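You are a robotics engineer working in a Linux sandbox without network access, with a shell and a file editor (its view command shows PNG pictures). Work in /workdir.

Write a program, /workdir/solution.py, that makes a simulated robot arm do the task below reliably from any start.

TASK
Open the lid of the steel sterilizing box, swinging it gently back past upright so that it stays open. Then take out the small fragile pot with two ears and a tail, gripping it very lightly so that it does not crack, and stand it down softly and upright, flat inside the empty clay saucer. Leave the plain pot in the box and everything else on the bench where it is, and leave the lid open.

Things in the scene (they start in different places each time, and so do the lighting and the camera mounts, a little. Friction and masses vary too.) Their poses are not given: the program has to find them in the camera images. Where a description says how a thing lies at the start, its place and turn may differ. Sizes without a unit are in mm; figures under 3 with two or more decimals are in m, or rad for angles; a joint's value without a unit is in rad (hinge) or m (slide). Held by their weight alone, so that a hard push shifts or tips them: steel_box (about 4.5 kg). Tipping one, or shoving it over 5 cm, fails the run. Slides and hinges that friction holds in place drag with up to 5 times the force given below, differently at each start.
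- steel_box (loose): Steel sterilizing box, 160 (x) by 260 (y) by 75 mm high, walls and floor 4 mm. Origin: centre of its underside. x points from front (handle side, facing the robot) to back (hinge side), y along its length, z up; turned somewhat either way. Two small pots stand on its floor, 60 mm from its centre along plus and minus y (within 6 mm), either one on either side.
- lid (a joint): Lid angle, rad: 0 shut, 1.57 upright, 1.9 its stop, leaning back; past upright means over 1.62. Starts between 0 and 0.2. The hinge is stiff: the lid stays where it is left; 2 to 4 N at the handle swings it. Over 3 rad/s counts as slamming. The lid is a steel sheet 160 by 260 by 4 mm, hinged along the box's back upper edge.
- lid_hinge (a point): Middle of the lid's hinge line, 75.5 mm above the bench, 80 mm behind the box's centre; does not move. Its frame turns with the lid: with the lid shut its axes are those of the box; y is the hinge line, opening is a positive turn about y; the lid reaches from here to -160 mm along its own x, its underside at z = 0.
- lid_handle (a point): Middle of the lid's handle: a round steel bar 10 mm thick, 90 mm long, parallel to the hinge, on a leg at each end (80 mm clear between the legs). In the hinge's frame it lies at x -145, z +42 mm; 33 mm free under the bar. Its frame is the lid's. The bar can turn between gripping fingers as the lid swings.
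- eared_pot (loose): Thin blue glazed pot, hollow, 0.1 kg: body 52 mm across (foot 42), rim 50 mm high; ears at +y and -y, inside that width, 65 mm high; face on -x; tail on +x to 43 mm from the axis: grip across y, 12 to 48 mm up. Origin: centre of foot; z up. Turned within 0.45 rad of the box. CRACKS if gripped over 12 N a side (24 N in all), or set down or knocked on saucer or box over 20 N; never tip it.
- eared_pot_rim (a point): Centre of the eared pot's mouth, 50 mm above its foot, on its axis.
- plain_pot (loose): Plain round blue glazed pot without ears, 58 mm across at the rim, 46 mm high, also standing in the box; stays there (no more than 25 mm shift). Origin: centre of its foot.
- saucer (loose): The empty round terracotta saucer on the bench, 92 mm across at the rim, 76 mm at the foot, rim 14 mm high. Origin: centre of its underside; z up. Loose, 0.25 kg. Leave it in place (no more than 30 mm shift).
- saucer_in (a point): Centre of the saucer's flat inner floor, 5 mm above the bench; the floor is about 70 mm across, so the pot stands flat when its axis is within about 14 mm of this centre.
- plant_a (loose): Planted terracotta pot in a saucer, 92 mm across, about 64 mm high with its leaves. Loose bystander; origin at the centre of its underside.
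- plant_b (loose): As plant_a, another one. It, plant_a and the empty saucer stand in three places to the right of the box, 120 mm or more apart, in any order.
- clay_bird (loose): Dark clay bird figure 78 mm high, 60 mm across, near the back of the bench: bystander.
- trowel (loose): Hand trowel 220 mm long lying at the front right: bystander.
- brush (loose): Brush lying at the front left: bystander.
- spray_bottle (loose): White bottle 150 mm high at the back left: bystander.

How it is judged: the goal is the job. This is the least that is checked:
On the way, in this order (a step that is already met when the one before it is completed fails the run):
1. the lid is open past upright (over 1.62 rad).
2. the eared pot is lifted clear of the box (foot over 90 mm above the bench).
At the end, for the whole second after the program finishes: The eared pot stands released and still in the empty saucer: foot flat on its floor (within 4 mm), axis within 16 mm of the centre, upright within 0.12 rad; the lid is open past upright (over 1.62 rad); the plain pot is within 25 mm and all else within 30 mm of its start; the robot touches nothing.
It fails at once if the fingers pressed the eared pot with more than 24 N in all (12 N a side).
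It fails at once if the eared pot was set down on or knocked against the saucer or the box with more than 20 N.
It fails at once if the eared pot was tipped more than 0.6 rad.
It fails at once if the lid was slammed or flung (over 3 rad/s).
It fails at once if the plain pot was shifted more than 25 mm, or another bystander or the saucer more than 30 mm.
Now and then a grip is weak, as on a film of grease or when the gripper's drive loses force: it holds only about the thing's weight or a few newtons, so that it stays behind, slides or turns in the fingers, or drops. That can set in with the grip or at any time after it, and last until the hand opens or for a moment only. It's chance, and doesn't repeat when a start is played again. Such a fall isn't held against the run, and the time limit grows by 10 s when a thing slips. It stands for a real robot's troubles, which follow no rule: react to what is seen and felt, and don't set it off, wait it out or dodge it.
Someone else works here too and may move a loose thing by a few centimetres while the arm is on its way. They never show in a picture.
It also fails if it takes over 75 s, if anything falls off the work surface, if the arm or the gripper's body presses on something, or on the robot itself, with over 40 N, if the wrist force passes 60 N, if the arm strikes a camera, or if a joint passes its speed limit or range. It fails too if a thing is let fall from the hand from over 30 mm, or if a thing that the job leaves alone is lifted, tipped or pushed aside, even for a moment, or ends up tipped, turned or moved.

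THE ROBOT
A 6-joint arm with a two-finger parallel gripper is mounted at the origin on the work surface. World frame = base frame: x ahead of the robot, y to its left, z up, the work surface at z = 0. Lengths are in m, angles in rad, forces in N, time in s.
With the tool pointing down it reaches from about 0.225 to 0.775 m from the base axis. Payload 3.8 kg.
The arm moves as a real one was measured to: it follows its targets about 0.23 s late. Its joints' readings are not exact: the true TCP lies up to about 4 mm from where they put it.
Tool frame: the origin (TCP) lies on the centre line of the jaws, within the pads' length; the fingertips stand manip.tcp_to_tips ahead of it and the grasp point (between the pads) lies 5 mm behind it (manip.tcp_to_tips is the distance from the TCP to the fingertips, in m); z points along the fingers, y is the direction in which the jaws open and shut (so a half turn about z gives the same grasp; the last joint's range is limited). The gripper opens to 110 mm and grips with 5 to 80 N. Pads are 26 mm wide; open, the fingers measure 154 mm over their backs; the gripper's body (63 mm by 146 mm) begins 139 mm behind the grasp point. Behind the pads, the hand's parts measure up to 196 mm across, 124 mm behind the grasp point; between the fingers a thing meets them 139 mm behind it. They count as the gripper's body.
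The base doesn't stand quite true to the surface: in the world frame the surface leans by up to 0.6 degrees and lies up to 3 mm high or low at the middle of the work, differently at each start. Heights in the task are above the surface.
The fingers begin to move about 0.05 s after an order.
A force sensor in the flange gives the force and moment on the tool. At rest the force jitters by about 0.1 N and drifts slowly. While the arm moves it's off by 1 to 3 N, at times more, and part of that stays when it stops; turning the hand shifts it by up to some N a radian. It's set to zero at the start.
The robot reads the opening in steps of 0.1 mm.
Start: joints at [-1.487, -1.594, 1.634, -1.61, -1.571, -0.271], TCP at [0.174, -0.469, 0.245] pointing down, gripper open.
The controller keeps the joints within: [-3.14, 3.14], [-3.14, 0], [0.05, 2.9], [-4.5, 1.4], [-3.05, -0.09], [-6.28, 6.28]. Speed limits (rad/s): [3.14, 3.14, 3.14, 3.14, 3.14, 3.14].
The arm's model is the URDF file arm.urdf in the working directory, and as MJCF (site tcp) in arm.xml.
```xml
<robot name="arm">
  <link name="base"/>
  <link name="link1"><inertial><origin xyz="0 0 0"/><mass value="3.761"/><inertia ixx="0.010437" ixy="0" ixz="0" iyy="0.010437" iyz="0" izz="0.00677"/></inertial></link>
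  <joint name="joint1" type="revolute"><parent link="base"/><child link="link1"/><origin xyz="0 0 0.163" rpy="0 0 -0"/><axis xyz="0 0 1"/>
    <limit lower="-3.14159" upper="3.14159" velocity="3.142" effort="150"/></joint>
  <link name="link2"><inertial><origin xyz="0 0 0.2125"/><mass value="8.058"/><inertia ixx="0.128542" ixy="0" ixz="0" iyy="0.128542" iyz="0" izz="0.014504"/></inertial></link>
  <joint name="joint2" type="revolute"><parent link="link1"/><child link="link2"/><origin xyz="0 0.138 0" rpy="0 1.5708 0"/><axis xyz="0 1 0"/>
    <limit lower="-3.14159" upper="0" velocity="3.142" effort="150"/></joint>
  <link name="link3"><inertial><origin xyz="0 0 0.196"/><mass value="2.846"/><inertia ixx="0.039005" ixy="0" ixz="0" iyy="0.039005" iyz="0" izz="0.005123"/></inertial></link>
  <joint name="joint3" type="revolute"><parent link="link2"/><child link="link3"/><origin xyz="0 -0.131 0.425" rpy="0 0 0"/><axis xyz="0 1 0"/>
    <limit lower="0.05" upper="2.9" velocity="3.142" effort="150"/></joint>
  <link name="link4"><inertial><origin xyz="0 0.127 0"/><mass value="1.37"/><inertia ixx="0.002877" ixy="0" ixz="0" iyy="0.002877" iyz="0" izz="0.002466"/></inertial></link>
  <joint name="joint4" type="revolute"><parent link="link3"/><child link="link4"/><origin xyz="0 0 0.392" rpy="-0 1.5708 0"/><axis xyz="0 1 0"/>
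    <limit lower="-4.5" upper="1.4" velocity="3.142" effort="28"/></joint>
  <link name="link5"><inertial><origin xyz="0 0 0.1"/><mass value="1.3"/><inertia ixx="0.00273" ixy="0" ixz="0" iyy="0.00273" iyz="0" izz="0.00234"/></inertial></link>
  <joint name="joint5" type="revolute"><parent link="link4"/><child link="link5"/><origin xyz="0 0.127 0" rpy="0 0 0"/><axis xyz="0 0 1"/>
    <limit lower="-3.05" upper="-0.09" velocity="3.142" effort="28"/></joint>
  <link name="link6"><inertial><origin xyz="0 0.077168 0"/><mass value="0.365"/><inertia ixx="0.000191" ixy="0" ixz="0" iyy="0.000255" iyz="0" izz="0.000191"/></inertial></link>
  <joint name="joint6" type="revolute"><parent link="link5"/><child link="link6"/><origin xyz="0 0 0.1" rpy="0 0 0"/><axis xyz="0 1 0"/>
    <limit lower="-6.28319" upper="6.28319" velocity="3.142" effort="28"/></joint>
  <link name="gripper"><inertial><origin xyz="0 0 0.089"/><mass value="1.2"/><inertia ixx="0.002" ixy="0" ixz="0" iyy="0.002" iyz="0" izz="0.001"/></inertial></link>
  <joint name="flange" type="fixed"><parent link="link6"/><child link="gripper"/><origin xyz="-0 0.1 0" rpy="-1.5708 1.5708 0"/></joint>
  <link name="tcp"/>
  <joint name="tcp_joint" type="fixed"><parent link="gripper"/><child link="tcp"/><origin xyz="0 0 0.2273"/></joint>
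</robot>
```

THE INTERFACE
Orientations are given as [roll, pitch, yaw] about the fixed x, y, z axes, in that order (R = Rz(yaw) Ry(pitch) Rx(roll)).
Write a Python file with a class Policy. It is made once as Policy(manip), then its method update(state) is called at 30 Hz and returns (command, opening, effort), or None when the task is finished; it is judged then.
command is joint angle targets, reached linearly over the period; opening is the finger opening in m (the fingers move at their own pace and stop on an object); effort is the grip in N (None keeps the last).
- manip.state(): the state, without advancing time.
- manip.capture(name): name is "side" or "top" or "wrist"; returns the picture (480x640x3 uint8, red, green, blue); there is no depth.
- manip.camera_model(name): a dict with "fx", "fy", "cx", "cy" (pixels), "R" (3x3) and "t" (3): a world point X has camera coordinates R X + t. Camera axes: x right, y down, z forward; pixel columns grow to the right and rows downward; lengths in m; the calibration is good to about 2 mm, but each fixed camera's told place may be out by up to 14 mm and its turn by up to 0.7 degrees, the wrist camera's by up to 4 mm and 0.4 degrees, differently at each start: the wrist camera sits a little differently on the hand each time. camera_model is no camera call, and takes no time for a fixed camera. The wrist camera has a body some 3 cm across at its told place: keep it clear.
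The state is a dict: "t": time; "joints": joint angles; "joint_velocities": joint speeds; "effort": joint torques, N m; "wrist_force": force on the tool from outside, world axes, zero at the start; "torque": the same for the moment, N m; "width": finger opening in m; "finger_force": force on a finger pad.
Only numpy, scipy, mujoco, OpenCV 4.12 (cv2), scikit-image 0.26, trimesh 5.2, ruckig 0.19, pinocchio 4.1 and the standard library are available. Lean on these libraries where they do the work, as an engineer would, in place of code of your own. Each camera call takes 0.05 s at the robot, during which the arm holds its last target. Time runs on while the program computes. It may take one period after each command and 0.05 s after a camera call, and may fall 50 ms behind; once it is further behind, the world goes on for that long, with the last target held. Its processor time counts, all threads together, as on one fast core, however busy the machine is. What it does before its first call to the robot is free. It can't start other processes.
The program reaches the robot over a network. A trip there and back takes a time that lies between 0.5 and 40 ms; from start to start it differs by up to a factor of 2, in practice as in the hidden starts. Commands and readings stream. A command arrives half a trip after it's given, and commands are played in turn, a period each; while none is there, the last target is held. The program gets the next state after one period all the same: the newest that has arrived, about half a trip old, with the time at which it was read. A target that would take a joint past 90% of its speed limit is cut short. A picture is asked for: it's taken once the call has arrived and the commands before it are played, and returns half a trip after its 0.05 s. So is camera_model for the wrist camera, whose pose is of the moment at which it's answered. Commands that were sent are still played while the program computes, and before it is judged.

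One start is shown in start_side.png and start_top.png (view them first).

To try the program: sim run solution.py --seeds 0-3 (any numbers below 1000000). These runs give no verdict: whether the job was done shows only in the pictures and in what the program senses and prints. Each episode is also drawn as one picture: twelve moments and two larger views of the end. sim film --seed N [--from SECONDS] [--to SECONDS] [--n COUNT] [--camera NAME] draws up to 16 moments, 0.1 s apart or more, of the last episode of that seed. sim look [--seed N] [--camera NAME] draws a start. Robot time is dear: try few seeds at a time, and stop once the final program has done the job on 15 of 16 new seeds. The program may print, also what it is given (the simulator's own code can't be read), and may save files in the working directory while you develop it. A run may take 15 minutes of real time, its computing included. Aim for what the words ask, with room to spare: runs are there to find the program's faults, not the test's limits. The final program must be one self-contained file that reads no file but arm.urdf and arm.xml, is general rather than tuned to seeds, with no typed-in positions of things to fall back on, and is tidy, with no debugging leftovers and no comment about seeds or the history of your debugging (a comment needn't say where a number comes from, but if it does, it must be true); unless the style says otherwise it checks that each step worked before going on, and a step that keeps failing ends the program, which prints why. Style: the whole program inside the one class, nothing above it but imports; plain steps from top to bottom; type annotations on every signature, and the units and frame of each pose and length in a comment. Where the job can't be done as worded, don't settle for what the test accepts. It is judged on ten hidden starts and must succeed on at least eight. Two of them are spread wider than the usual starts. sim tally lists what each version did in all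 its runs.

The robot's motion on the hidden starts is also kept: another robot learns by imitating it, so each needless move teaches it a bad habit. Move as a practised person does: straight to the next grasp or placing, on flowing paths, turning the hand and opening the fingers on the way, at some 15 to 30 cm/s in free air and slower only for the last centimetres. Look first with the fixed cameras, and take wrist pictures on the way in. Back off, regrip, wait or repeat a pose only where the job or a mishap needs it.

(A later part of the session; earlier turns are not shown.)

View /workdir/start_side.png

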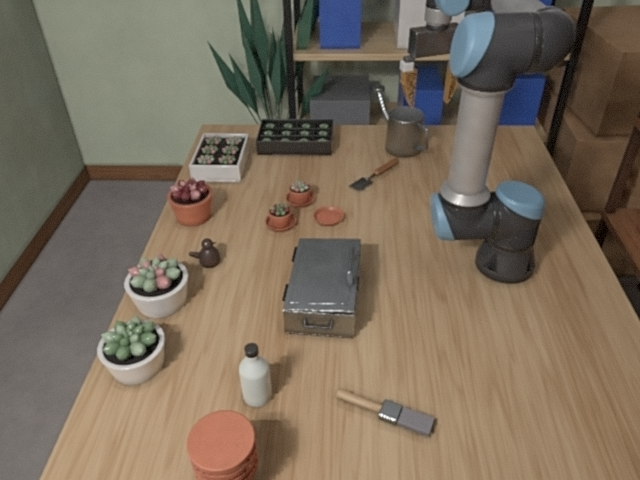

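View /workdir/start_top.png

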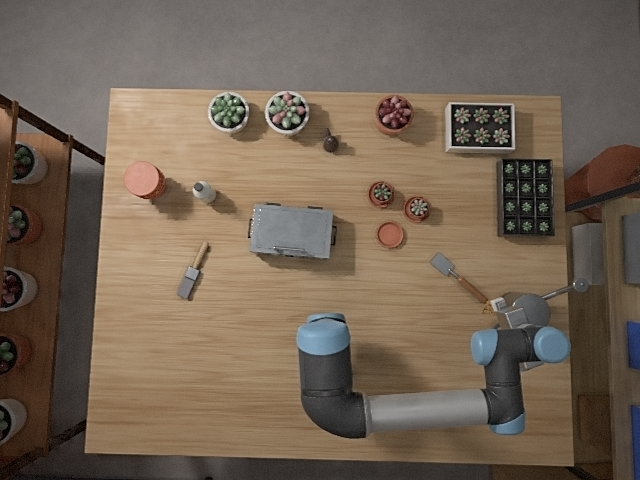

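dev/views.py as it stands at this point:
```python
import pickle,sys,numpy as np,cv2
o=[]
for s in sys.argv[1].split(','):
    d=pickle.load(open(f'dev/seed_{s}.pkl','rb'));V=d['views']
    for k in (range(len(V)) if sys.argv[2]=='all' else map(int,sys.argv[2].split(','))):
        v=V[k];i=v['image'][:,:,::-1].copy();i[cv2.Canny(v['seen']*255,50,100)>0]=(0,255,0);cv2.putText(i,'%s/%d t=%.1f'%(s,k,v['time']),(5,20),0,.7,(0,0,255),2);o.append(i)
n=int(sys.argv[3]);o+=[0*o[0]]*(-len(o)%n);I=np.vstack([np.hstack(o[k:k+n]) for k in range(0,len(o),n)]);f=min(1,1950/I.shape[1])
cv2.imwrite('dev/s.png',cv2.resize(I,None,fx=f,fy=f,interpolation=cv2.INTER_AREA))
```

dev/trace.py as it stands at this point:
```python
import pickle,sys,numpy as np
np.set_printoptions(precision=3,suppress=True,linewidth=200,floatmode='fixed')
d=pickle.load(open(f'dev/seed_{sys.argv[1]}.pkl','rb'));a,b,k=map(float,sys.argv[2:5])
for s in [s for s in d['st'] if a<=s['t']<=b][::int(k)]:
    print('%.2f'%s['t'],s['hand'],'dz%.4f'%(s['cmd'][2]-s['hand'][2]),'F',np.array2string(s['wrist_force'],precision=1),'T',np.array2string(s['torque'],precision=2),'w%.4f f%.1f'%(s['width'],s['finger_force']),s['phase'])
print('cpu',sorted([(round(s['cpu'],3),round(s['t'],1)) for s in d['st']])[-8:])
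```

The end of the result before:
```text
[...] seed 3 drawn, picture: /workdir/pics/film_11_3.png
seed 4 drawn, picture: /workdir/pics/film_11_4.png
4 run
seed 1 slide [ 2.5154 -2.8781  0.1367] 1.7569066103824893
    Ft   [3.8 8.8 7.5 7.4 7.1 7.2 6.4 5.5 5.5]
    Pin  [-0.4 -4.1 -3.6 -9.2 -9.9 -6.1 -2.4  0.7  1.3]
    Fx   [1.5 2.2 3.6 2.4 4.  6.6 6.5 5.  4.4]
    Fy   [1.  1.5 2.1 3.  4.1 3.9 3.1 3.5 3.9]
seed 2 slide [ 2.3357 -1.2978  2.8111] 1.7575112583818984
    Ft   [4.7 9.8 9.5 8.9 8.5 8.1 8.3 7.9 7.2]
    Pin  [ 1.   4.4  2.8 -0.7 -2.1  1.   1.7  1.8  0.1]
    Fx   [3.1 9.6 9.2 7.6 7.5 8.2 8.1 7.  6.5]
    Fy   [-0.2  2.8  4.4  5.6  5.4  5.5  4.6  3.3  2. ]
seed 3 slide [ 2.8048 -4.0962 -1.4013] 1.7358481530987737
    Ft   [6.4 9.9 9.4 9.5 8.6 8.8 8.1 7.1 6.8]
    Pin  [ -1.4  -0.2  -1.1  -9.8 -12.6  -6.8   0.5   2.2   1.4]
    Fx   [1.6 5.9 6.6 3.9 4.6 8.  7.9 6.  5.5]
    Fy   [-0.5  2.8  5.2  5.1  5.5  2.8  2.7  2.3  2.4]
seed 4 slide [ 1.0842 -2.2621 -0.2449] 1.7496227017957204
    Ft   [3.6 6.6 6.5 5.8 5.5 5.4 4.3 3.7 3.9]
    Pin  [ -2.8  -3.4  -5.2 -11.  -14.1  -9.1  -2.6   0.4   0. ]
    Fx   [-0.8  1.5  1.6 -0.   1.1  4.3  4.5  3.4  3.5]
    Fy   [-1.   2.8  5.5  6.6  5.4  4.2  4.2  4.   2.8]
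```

```bash
cd /workdir; python dev/views.py 3,4 1,4,5,6,7,-1 4; python dev/trace.py 4 10.3 18.2 2
```

View /workdir/dev/s.png

```text
10.31 [ 0.503  0.164  0.142 -0.760 -0.000] dz-0.0330 F [ 5.1  4.5 -0.8] T [ 0.13 -0.15 -0.06] w0.0660 f0.0 insist/move_pot/descend
10.44 [ 0.501  0.160  0.131 -0.781 -0.001] dz-0.0272 F [ 4.5  5.0 -1.3] T [ 0.10 -0.11 -0.07] w0.0660 f0.0 insist/move_pot/descend
10.51 [ 0.499  0.158  0.122 -0.798 -0.001] dz-0.0242 F [ 4.0  4.7 -1.4] T [ 0.14 -0.15 -0.07] w0.0660 f0.0 insist/move_pot/descend
10.57 [ 0.498  0.155  0.116 -0.811 -0.000] dz-0.0230 F [ 4.8  4.6 -0.3] T [ 0.14 -0.15 -0.07] w0.0660 f0.0 insist/move_pot/descend
10.64 [ 0.497  0.153  0.109 -0.821 -0.000] dz-0.0229 F [ 4.7  4.2 -0.1] T [ 0.12 -0.15 -0.06] w0.0660 f0.0 insist/move_pot/descend
10.71 [ 0.497  0.152  0.104 -0.827 -0.000] dz-0.0230 F [ 4.9  4.6 -0.1] T [ 0.13 -0.14 -0.07] w0.0660 f0.0 insist/move_pot/descend
10.78 [ 0.496  0.152  0.098 -0.832 -0.000] dz-0.0232 F [ 4.9  3.9 -0.1] T [ 0.13 -0.15 -0.06] w0.0660 f0.0 insist/move_pot/descend
10.84 [ 0.496  0.151  0.092 -0.834  0.000] dz-0.0234 F [4.9 4.1 0.2] T [ 0.14 -0.15 -0.07] w0.0660 f0.0 insist/move_pot/descend
10.91 [ 0.495  0.151  0.086 -0.836 -0.000] dz-0.0234 F [4.6 4.8 0.3] T [ 0.16 -0.16 -0.07] w0.0660 f0.0 insist/move_pot/descend
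10.97 [ 0.495  0.151  0.080 -0.837 -0.000] dz-0.0235 F [5.5 5.2 0.3] T [ 0.16 -0.16 -0.07] w0.0660 f0.0 insist/move_pot/descend
11.04 [ 0.495  0.151  0.074 -0.837  0.000] dz-0.0235 F [4.6 5.3 0.4] T [ 0.16 -0.17 -0.07] w0.0660 f0.0 insist/move_pot/descend
11.11 [ 0.495  0.151  0.068 -0.837  0.000] dz-0.0236 F [ 4.7  4.6 -0.0] T [ 0.16 -0.15 -0.07] w0.0660 f0.0 insist/move_pot/descend
11.18 [ 0.495  0.151  0.062 -0.837  0.000] dz-0.0229 F [5.2 4.7 0.5] T [ 0.16 -0.17 -0.07] w0.0660 f0.0 insist/move_pot/descend
11.24 [ 0.495  0.151  0.056 -0.838  0.000] dz-0.0201 F [4.0 4.9 0.1] T [ 0.16 -0.16 -0.07] w0.0660 f0.0 insist/move_pot/descend
11.31 [ 0.494  0.151  0.050 -0.838 -0.000] dz-0.0151 F [ 4.9  4.7 -0.3] T [ 0.16 -0.15 -0.07] w0.0660 f0.0 insist/move_pot/descend
11.38 [ 0.494  0.151  0.045 -0.838 -0.000] dz-0.0100 F [ 4.0  5.5 -0.2] T [ 0.17 -0.15 -0.07] w0.0660 f0.0 insist/move_pot/descend
11.44 [ 0.494  0.151  0.041 -0.838 -0.000] dz-0.0062 F [ 4.7  5.3 -0.2] T [ 0.17 -0.16 -0.07] w0.0660 f0.0 insist/move_pot/descend
11.51 [ 0.494  0.151  0.039 -0.838 -0.000] dz-0.0036 F [ 5.4  5.1 -0.5] T [ 0.16 -0.16 -0.07] w0.0660 f0.0 insist/move_pot/descend
11.57 [ 0.494  0.151  0.037 -0.838 -0.000] dz-0.0021 F [ 4.7  4.7 -0.7] T [ 0.16 -0.16 -0.06] w0.0660 f0.0 insist/move_pot/grip
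11.64 [ 0.494  0.151  0.036 -0.838 -0.000] dz-0.0012 F [ 5.4  4.8 -0.5] T [ 0.16 -0.17 -0.07] w0.0645 f0.0 insist/move_pot/grip
11.71 [ 0.494  0.151  0.036 -0.838 -0.000] dz-0.0007 F [ 5.7  4.9 -0.1] T [ 0.16 -0.17 -0.07] w0.0611 f0.0 insist/move_pot/grip
11.78 [ 0.494  0.151  0.036 -0.838 -0.000] dz-0.0004 F [ 5.3  4.9 -0.3] T [ 0.16 -0.18 -0.07] w0.0573 f0.0 insist/move_pot/grip
11.84 [ 0.494  0.151  0.035 -0.838 -0.000] dz-0.0002 F [5.8 5.2 0.4] T [ 0.28 -0.28 -0.07] w0.0534 f0.2 insist/move_pot/grip
11.91 [ 0.494  0.151  0.035 -0.838  0.000] dz-0.0001 F [4.9 4.9 1.3] T [ 0.17 -0.10 -0.07] w0.0501 f5.9 insist/move_pot/grip
11.97 [ 0.494  0.151  0.035 -0.838  0.000] dz-0.0001 F [5.3 4.8 1.3] T [ 0.16 -0.04 -0.07] w0.0501 f6.0 insist/move_pot/carry_pot/travel
12.04 [ 0.494  0.151  0.035 -0.838  0.000] dz0.0008 F [4.9 4.7 1.4] T [ 0.16 -0.03 -0.07] w0.0501 f6.0 insist/move_pot/carry_pot/travel
12.11 [ 0.494  0.151  0.035 -0.838  0.000] dz0.0041 F [4.9 4.8 1.5] T [ 0.16 -0.06 -0.07] w0.0501 f6.0 insist/move_pot/carry_pot/travel
12.18 [ 0.494  0.151  0.036 -0.838 -0.000] dz0.0104 F [ 5.2  5.2 -0.8] T [ 0.17 -0.17 -0.07] w0.0501 f6.0 insist/move_pot/carry_pot/travel
12.24 [ 0.494  0.151  0.036 -0.838 -0.000] dz0.0189 F [ 5.4  5.6 -1.7] T [ 0.17 -0.16 -0.07] w0.0501 f6.0 insist/move_pot/carry_pot/travel
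12.31 [ 0.494  0.151  0.039 -0.838 -0.001] dz0.0285 F [ 4.9  4.5 -1.7] T [ 0.16 -0.17 -0.07] w0.0501 f6.0 insist/move_pot/carry_pot/travel
12.38 [ 0.494  0.151  0.044 -0.838 -0.001] dz0.0370 F [ 5.1  4.5 -1.2] T [ 0.18 -0.16 -0.08] w0.0501 f6.0 insist/move_pot/carry_pot/travel
12.44 [ 0.494  0.151  0.051 -0.838 -0.001] dz0.0432 F [ 4.3  4.8 -2.2] T [ 0.17 -0.16 -0.07] w0.0501 f6.0 insist/move_pot/carry_pot/travel
12.51 [ 0.494  0.151  0.060 -0.838 -0.001] dz0.0472 F [ 5.5  4.2 -1.4] T [ 0.17 -0.18 -0.07] w0.0501 f6.0 insist/move_pot/carry_pot/travel
12.57 [ 0.494  0.151  0.071 -0.838 -0.001] dz0.0494 F [ 5.0  5.1 -1.5] T [ 0.17 -0.15 -0.07] w0.0501 f6.0 insist/move_pot/carry_pot/travel
12.64 [ 0.494  0.151  0.083 -0.838 -0.000] dz0.0494 F [ 4.8  5.0 -1.0] T [ 0.16 -0.17 -0.07] w0.0501 f6.0 insist/move_pot/carry_pot/travel
12.78 [ 0.495  0.151  0.108 -0.838  0.000] dz0.0337 F [5.0 4.5 0.2] T [ 0.14 -0.17 -0.06] w0.0501 f6.0 insist/move_pot/carry_pot/travel
12.84 [ 0.495  0.151  0.118 -0.838  0.000] dz0.0299 F [ 5.1  4.8 -0.4] T [ 0.16 -0.17 -0.06] w0.0501 f6.0 insist/move_pot/carry_pot/travel
12.91 [ 0.494  0.151  0.126 -0.838  0.000] dz0.0246 F [ 4.7  4.4 -0.5] T [ 0.17 -0.16 -0.07] w0.0501 f6.0 insist/move_pot/carry_pot/travel
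12.97 [ 0.494  0.150  0.134 -0.838  0.000] dz0.0177 F [ 5.3  5.2 -0.0] T [ 0.23 -0.21 -0.06] w0.0501 f6.0 insist/move_pot/carry_pot/travel
13.04 [ 0.493  0.149  0.140 -0.838  0.000] dz0.0116 F [ 5.6  5.4 -0.3] T [ 0.28 -0.22 -0.07] w0.0501 f6.0 insist/move_pot/carry_pot/travel
13.11 [ 0.492  0.146  0.144 -0.838  0.000] dz0.0071 F [ 5.6  6.0 -1.0] T [ 0.31 -0.24 -0.07] w0.0501 f6.0 insist/move_pot/carry_pot/travel
13.18 [ 0.489  0.140  0.147 -0.837  0.000] dz0.0043 F [ 6.0  6.1 -1.3] T [ 0.33 -0.24 -0.07] w0.0501 f6.0 insist/move_pot/carry_pot/travel
13.24 [ 0.485  0.132  0.149 -0.837  0.000] dz0.0026 F [ 5.2  6.6 -0.8] T [ 0.33 -0.24 -0.08] w0.0501 f6.0 insist/move_pot/carry_pot/travel
13.31 [ 0.480  0.122  0.150 -0.837  0.000] dz0.0015 F [4.8 6.6 0.1] T [ 0.29 -0.22 -0.07] w0.0501 f6.0 insist/move_pot/carry_pot/travel
13.38 [ 0.474  0.110  0.151 -0.837 -0.000] dz0.0009 F [4.5 6.4 0.1] T [ 0.25 -0.20 -0.07] w0.0501 f6.0 insist/move_pot/carry_pot/travel
13.44 [ 0.468  0.096  0.151 -0.837 -0.000] dz0.0005 F [6.0 5.7 0.4] T [ 0.21 -0.19 -0.07] w0.0501 f6.0 insist/move_pot/carry_pot/travel
13.51 [ 0.461  0.082  0.152 -0.838 -0.000] dz0.0002 F [ 4.8  5.0 -0.8] T [ 0.17 -0.17 -0.06] w0.0501 f6.0 insist/move_pot/carry_pot/travel
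13.57 [ 0.455  0.068  0.152 -0.838 -0.000] dz0.0001 F [ 4.6  5.4 -1.4] T [ 0.13 -0.16 -0.07] w0.0501 f6.0 insist/move_pot/carry_pot/travel
13.64 [ 0.448  0.055  0.152 -0.838 -0.000] dz-0.0000 F [ 4.1  5.7 -0.9] T [ 0.09 -0.12 -0.07] w0.0501 f6.0 insist/move_pot/carry_pot/travel
13.71 [ 0.442  0.042  0.152 -0.838 -0.000] dz-0.0001 F [ 4.1  4.8 -0.9] T [ 0.07 -0.08 -0.07] w0.0501 f6.0 insist/move_pot/carry_pot/travel
13.78 [ 0.438  0.031  0.152 -0.838 -0.000] dz-0.0001 F [ 3.6  4.5 -1.2] T [ 0.09 -0.02 -0.06] w0.0501 f6.0 insist/move_pot/carry_pot/travel
13.84 [ 0.435  0.021  0.152 -0.838 -0.000] dz-0.0001 F [ 4.8  4.5 -0.5] T [ 0.13 -0.01 -0.08] w0.0501 f6.0 insist/move_pot/carry_pot/travel
13.91 [ 0.435  0.012  0.152 -0.838 -0.000] dz-0.0001 F [ 4.3  5.2 -1.3] T [ 0.17 -0.01 -0.08] w0.0501 f6.0 insist/move_pot/carry_pot/travel
13.97 [ 0.437  0.002  0.152 -0.838 -0.000] dz-0.0000 F [ 3.8  6.2 -0.0] T [ 0.21 -0.02 -0.07] w0.0501 f6.0 insist/move_pot/carry_pot/travel
14.04 [ 0.442 -0.008  0.152 -0.838  0.000] dz-0.0001 F [ 4.6  7.0 -0.6] T [ 0.24 -0.05 -0.07] w0.0501 f6.0 insist/move_pot/carry_pot/travel
14.11 [ 0.448 -0.019  0.152 -0.838  0.000] dz-0.0002 F [ 5.5  6.4 -1.6] T [ 0.23 -0.08 -0.07] w0.0501 f6.0 insist/move_pot/carry_pot/travel
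14.18 [ 0.455 -0.032  0.152 -0.838  0.000] dz-0.0003 F [ 5.3  5.7 -0.5] T [ 0.21 -0.11 -0.07] w0.0501 f6.0 insist/move_pot/carry_pot/travel
14.24 [ 0.463 -0.045  0.152 -0.838 -0.000] dz-0.0003 F [ 4.9  4.6 -1.0] T [ 0.19 -0.14 -0.07] w0.0501 f6.0 insist/move_pot/carry_pot/travel
14.31 [ 0.471 -0.059  0.152 -0.838 -0.000] dz-0.0004 F [ 4.4  5.9 -1.6] T [ 0.20 -0.14 -0.07] w0.0501 f6.0 insist/move_pot/carry_pot/travel
14.38 [ 0.480 -0.072  0.152 -0.838 -0.000] dz-0.0005 F [ 4.5  4.7 -0.4] T [ 0.17 -0.14 -0.07] w0.0501 f6.0 insist/move_pot/carry_pot/travel
14.44 [ 0.488 -0.086  0.152 -0.838 -0.000] dz-0.0005 F [5.4 3.7 0.1] T [ 0.16 -0.16 -0.07] w0.0501 f6.0 insist/move_pot/carry_pot/travel
14.51 [ 0.506 -0.114  0.153 -0.838 -0.000] dz-0.0006 F [5.3 3.5 0.5] T [ 0.15 -0.16 -0.07] w0.0501 f6.0 insist/move_pot/carry_pot/home_in/travel
14.64 [ 0.513 -0.126  0.152 -0.838 -0.000] dz-0.0013 F [ 5.3  4.0 -0.9] T [-0.06 -0.27 -0.06] w0.0501 f6.0 insist/move_pot/carry_pot/home_in/travel
14.71 [ 0.519 -0.135  0.152 -0.838 -0.000] dz-0.0042 F [ 4.3  5.2 -1.3] T [ 0.11 -0.18 -0.07] w0.0501 f6.0 insist/move_pot/carry_pot/home_in/travel
14.78 [ 0.524 -0.144  0.152 -0.838 -0.000] dz-0.0099 F [ 5.3  3.8 -0.4] T [ 0.11 -0.19 -0.07] w0.0501 f6.0 insist/move_pot/carry_pot/home_in/travel
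14.84 [ 0.529 -0.151  0.151 -0.838 -0.000] dz-0.0177 F [ 5.4  4.7 -0.1] T [ 0.10 -0.19 -0.07] w0.0501 f6.0 insist/move_pot/carry_pot/home_in/travel
14.91 [ 0.533 -0.158  0.148 -0.838  0.000] dz-0.0263 F [ 5.5  4.0 -1.1] T [ 0.07 -0.19 -0.07] w0.0501 f6.0 insist/move_pot/carry_pot/home_in/travel
14.97 [ 0.537 -0.164  0.144 -0.838  0.000] dz-0.0337 F [ 5.2  4.7 -0.0] T [ 0.10 -0.19 -0.07] w0.0501 f6.0 insist/move_pot/carry_pot/home_in/travel
15.04 [ 0.541 -0.169  0.137 -0.838  0.000] dz-0.0380 F [5.0 4.1 0.3] T [ 0.12 -0.16 -0.07] w0.0501 f6.0 insist/move_pot/carry_pot/home_in/travel
15.11 [ 0.544 -0.173  0.129 -0.838  0.000] dz-0.0381 F [ 4.6  5.1 -0.7] T [ 0.13 -0.16 -0.06] w0.0501 f6.0 insist/move_pot/carry_pot/home_in/travel
15.23 [ 0.549 -0.180  0.111 -0.838 -0.000] dz-0.0258 F [ 5.7  3.9 -1.4] T [ 0.08 -0.22 -0.07] w0.0501 f6.0 insist/move_pot/carry_pot/home_in/travel
15.30 [ 0.551 -0.182  0.103 -0.838 -0.000] dz-0.0208 F [ 5.6  5.4 -1.4] T [ 0.12 -0.19 -0.07] w0.0501 f6.0 insist/move_pot/carry_pot/home_in/travel
15.37 [ 0.554 -0.185  0.092 -0.838 -0.000] dz-0.0104 F [ 5.7  3.9 -0.4] T [ 0.10 -0.17 -0.07] w0.0501 f6.0 insist/move_pot/carry_pot/set_down/travel
15.49 [ 0.555 -0.185  0.088 -0.838 -0.000] dz-0.0073 F [ 5.1  4.8 -1.3] T [ 0.10 -0.19 -0.07] w0.0501 f6.0 insist/move_pot/carry_pot/set_down/travel
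15.56 [ 0.555 -0.185  0.085 -0.838 -0.000] dz-0.0079 F [ 5.1  3.7 -1.2] T [ 0.06 -0.19 -0.06] w0.0501 f6.0 insist/move_pot/carry_pot/set_down/travel
15.62 [ 0.555 -0.183  0.083 -0.838 -0.000] dz-0.0114 F [ 4.5  4.6 -0.7] T [ 0.09 -0.18 -0.08] w0.0501 f6.0 insist/move_pot/carry_pot/set_down/travel
15.69 [ 0.555 -0.181  0.081 -0.838 -0.000] dz-0.0154 F [4.0 4.8 0.3] T [ 0.15 -0.16 -0.06] w0.0501 f6.0 insist/move_pot/carry_pot/set_down/travel
15.76 [ 0.554 -0.178  0.078 -0.838  0.000] dz-0.0186 F [ 5.3  5.2 -0.1] T [ 0.20 -0.15 -0.06] w0.0501 f6.0 insist/move_pot/carry_pot/set_down/travel
15.82 [ 0.554 -0.176  0.074 -0.838  0.000] dz-0.0202 F [ 4.4  4.7 -0.7] T [ 0.17 -0.14 -0.07] w0.0501 f6.0 insist/move_pot/carry_pot/set_down/travel
15.89 [ 0.554 -0.175  0.069 -0.838  0.000] dz-0.0192 F [ 5.2  4.3 -0.5] T [ 0.18 -0.16 -0.06] w0.0501 f6.0 insist/move_pot/carry_pot/set_down/travel
15.96 [ 0.553 -0.175  0.064 -0.838 -0.000] dz-0.0155 F [ 5.0  5.0 -1.4] T [ 0.17 -0.16 -0.07] w0.0501 f6.0 insist/move_pot/carry_pot/set_down/descend
16.02 [ 0.553 -0.174  0.059 -0.838 -0.000] dz-0.0119 F [ 4.5  4.2 -1.4] T [ 0.16 -0.15 -0.06] w0.0501 f6.0 insist/move_pot/carry_pot/set_down/descend
16.09 [ 0.553 -0.174  0.055 -0.838 -0.000] dz-0.0092 F [ 4.8  4.4 -1.7] T [ 0.15 -0.16 -0.07] w0.0501 f6.0 insist/move_pot/carry_pot/set_down/descend
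16.16 [ 0.553 -0.174  0.052 -0.838 -0.000] dz-0.0075 F [ 4.7  4.8 -1.0] T [ 0.15 -0.14 -0.06] w0.0501 f6.0 insist/move_pot/carry_pot/set_down/descend
16.23 [ 0.553 -0.174  0.050 -0.838 -0.000] dz-0.0065 F [ 4.2  5.3 -0.8] T [ 0.16 -0.14 -0.07] w0.0501 f6.0 insist/move_pot/carry_pot/set_down/descend
16.29 [ 0.553 -0.174  0.048 -0.838 -0.000] dz-0.0059 F [ 4.0  4.0 -1.0] T [ 0.14 -0.15 -0.06] w0.0501 f6.0 insist/move_pot/carry_pot/set_down/descend
16.36 [ 0.553 -0.174  0.046 -0.838 -0.000] dz-0.0056 F [ 4.3  4.6 -0.8] T [ 0.13 -0.15 -0.06] w0.0501 f6.0 insist/move_pot/carry_pot/set_down/descend
16.43 [ 0.553 -0.173  0.045 -0.838 -0.000] dz-0.0054 F [ 4.5  4.6 -0.3] T [ 0.15 -0.15 -0.06] w0.0501 f6.0 insist/move_pot/carry_pot/set_down/descend
16.49 [ 0.553 -0.173  0.043 -0.838 -0.000] dz-0.0053 F [ 4.8  4.4 -0.1] T [ 0.15 -0.16 -0.07] w0.0501 f6.0 insist/move_pot/carry_pot/set_down/descend
16.56 [ 0.552 -0.173  0.042 -0.838 -0.000] dz-0.0052 F [ 4.8  4.7 -0.7] T [ 0.16 -0.16 -0.07] w0.0501 f6.0 insist/move_pot/carry_pot/set_down/descend
16.62 [ 0.552 -0.173  0.041 -0.838 -0.000] dz-0.0052 F [ 5.7  4.4 -0.7] T [ 0.16 -0.16 -0.07] w0.0501 f6.0 insist/move_pot/carry_pot/set_down/descend
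16.69 [ 0.552 -0.173  0.039 -0.838 -0.000] dz-0.0052 F [ 4.9  4.6 -0.1] T [ 0.16 -0.15 -0.07] w0.0501 f6.0 insist/move_pot/carry_pot/set_down/descend
16.76 [ 0.552 -0.173  0.038 -0.838 -0.000] dz-0.0052 F [ 5.2  4.7 -0.8] T [ 0.15 -0.16 -0.07] w0.0501 f6.0 insist/move_pot/carry_pot/set_down/descend
16.82 [ 0.552 -0.173  0.037 -0.838 -0.000] dz-0.0052 F [4.0 5.3 1.8] T [ 0.35  0.01 -0.07] w0.0501 f6.0 insist/move_pot/carry_pot/set_down/descend
16.89 [ 0.553 -0.174  0.036 -0.838  0.000] dz0.0004 F [2.1 5.5 8.6] T [ 0.49  0.63 -0.07] w0.0501 f5.8 insist/move_pot/withdraw/wait
16.96 [ 0.553 -0.174  0.035 -0.838  0.000] dz0.0015 F [4.4 4.7 0.1] T [ 0.15 -0.13 -0.07] w0.0568 f0.0 insist/move_pot/withdraw/travel
17.02 [ 0.552 -0.173  0.035 -0.838 -0.000] dz0.0025 F [4.4 4.8 0.2] T [ 0.16 -0.13 -0.07] w0.0668 f0.0 insist/move_pot/withdraw/travel
17.09 [ 0.553 -0.173  0.035 -0.838 -0.000] dz0.0053 F [4.8 5.0 0.3] T [ 0.16 -0.15 -0.07] w0.0693 f0.0 insist/move_pot/withdraw/travel
17.16 [ 0.553 -0.173  0.036 -0.838 -0.000] dz0.0111 F [4.2 4.9 0.1] T [ 0.15 -0.15 -0.06] w0.0698 f0.0 insist/move_pot/withdraw/travel
17.23 [ 0.553 -0.173  0.037 -0.838 -0.000] dz0.0193 F [ 5.0  4.3 -0.6] T [ 0.14 -0.16 -0.06] w0.0699 f0.0 insist/move_pot/withdraw/travel
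17.29 [ 0.552 -0.173  0.040 -0.838 -0.000] dz0.0289 F [ 4.5  4.8 -0.2] T [ 0.16 -0.15 -0.06] w0.0699 f0.0 insist/move_pot/withdraw/travel
17.36 [ 0.552 -0.173  0.045 -0.838 -0.000] dz0.0379 F [ 5.0  5.3 -0.7] T [ 0.16 -0.16 -0.07] w0.0699 f0.0 insist/move_pot/withdraw/travel
17.43 [ 0.553 -0.173  0.052 -0.838 -0.000] dz0.0443 F [ 4.9  4.7 -1.3] T [ 0.16 -0.17 -0.07] w0.0699 f0.0 insist/move_pot/withdraw/travel
17.49 [ 0.553 -0.174  0.062 -0.838 -0.000] dz0.0466 F [ 5.7  5.1 -1.0] T [ 0.16 -0.18 -0.07] w0.0699 f0.0 insist/move_pot/withdraw/travel
17.56 [ 0.553 -0.174  0.073 -0.838 -0.000] dz0.0443 F [5.0 5.7 0.2] T [ 0.16 -0.17 -0.07] w0.0699 f0.0 insist/move_pot/withdraw/travel
17.62 [ 0.553 -0.174  0.085 -0.838 -0.000] dz0.0382 F [ 4.7  4.0 -0.4] T [ 0.15 -0.17 -0.06] w0.0699 f0.0 insist/move_pot/settle/travel
17.69 [ 0.553 -0.174  0.096 -0.838  0.000] dz0.0297 F [5.7 5.2 0.4] T [ 0.16 -0.18 -0.06] w0.0699 f0.0 insist/move_pot/settle/travel
17.76 [ 0.553 -0.174  0.106 -0.838  0.000] dz0.0205 F [6.2 4.7 0.9] T [ 0.16 -0.17 -0.07] w0.0699 f0.0 insist/move_pot/settle/travel
17.82 [ 0.553 -0.174  0.113 -0.838  0.000] dz0.0130 F [4.9 4.3 1.5] T [ 0.15 -0.17 -0.07] w0.0699 f0.0 insist/move_pot/settle
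17.89 [ 0.553 -0.174  0.118 -0.838  0.000] dz0.0078 F [4.9 5.5 0.4] T [ 0.16 -0.17 -0.06] w0.0699 f0.0 insist/move_pot/settle
17.96 [ 0.553 -0.174  0.122 -0.838  0.000] dz0.0045 F [5.3 5.1 0.1] T [ 0.15 -0.16 -0.07] w0.0699 f0.0 insist/move_pot/settle
18.02 [ 0.553 -0.174  0.125 -0.838  0.000] dz0.0015 F [4.9 4.3 0.4] T [ 0.14 -0.16 -0.07] w0.0699 f0.0 
cpu [(0.013, 3.3), (0.014, 3.9), (0.015, 14.5), (0.016, 15.1), (0.026, 15.4), (0.027, 9.3), (0.028, 10.3), (0.106, 0.0)]
```

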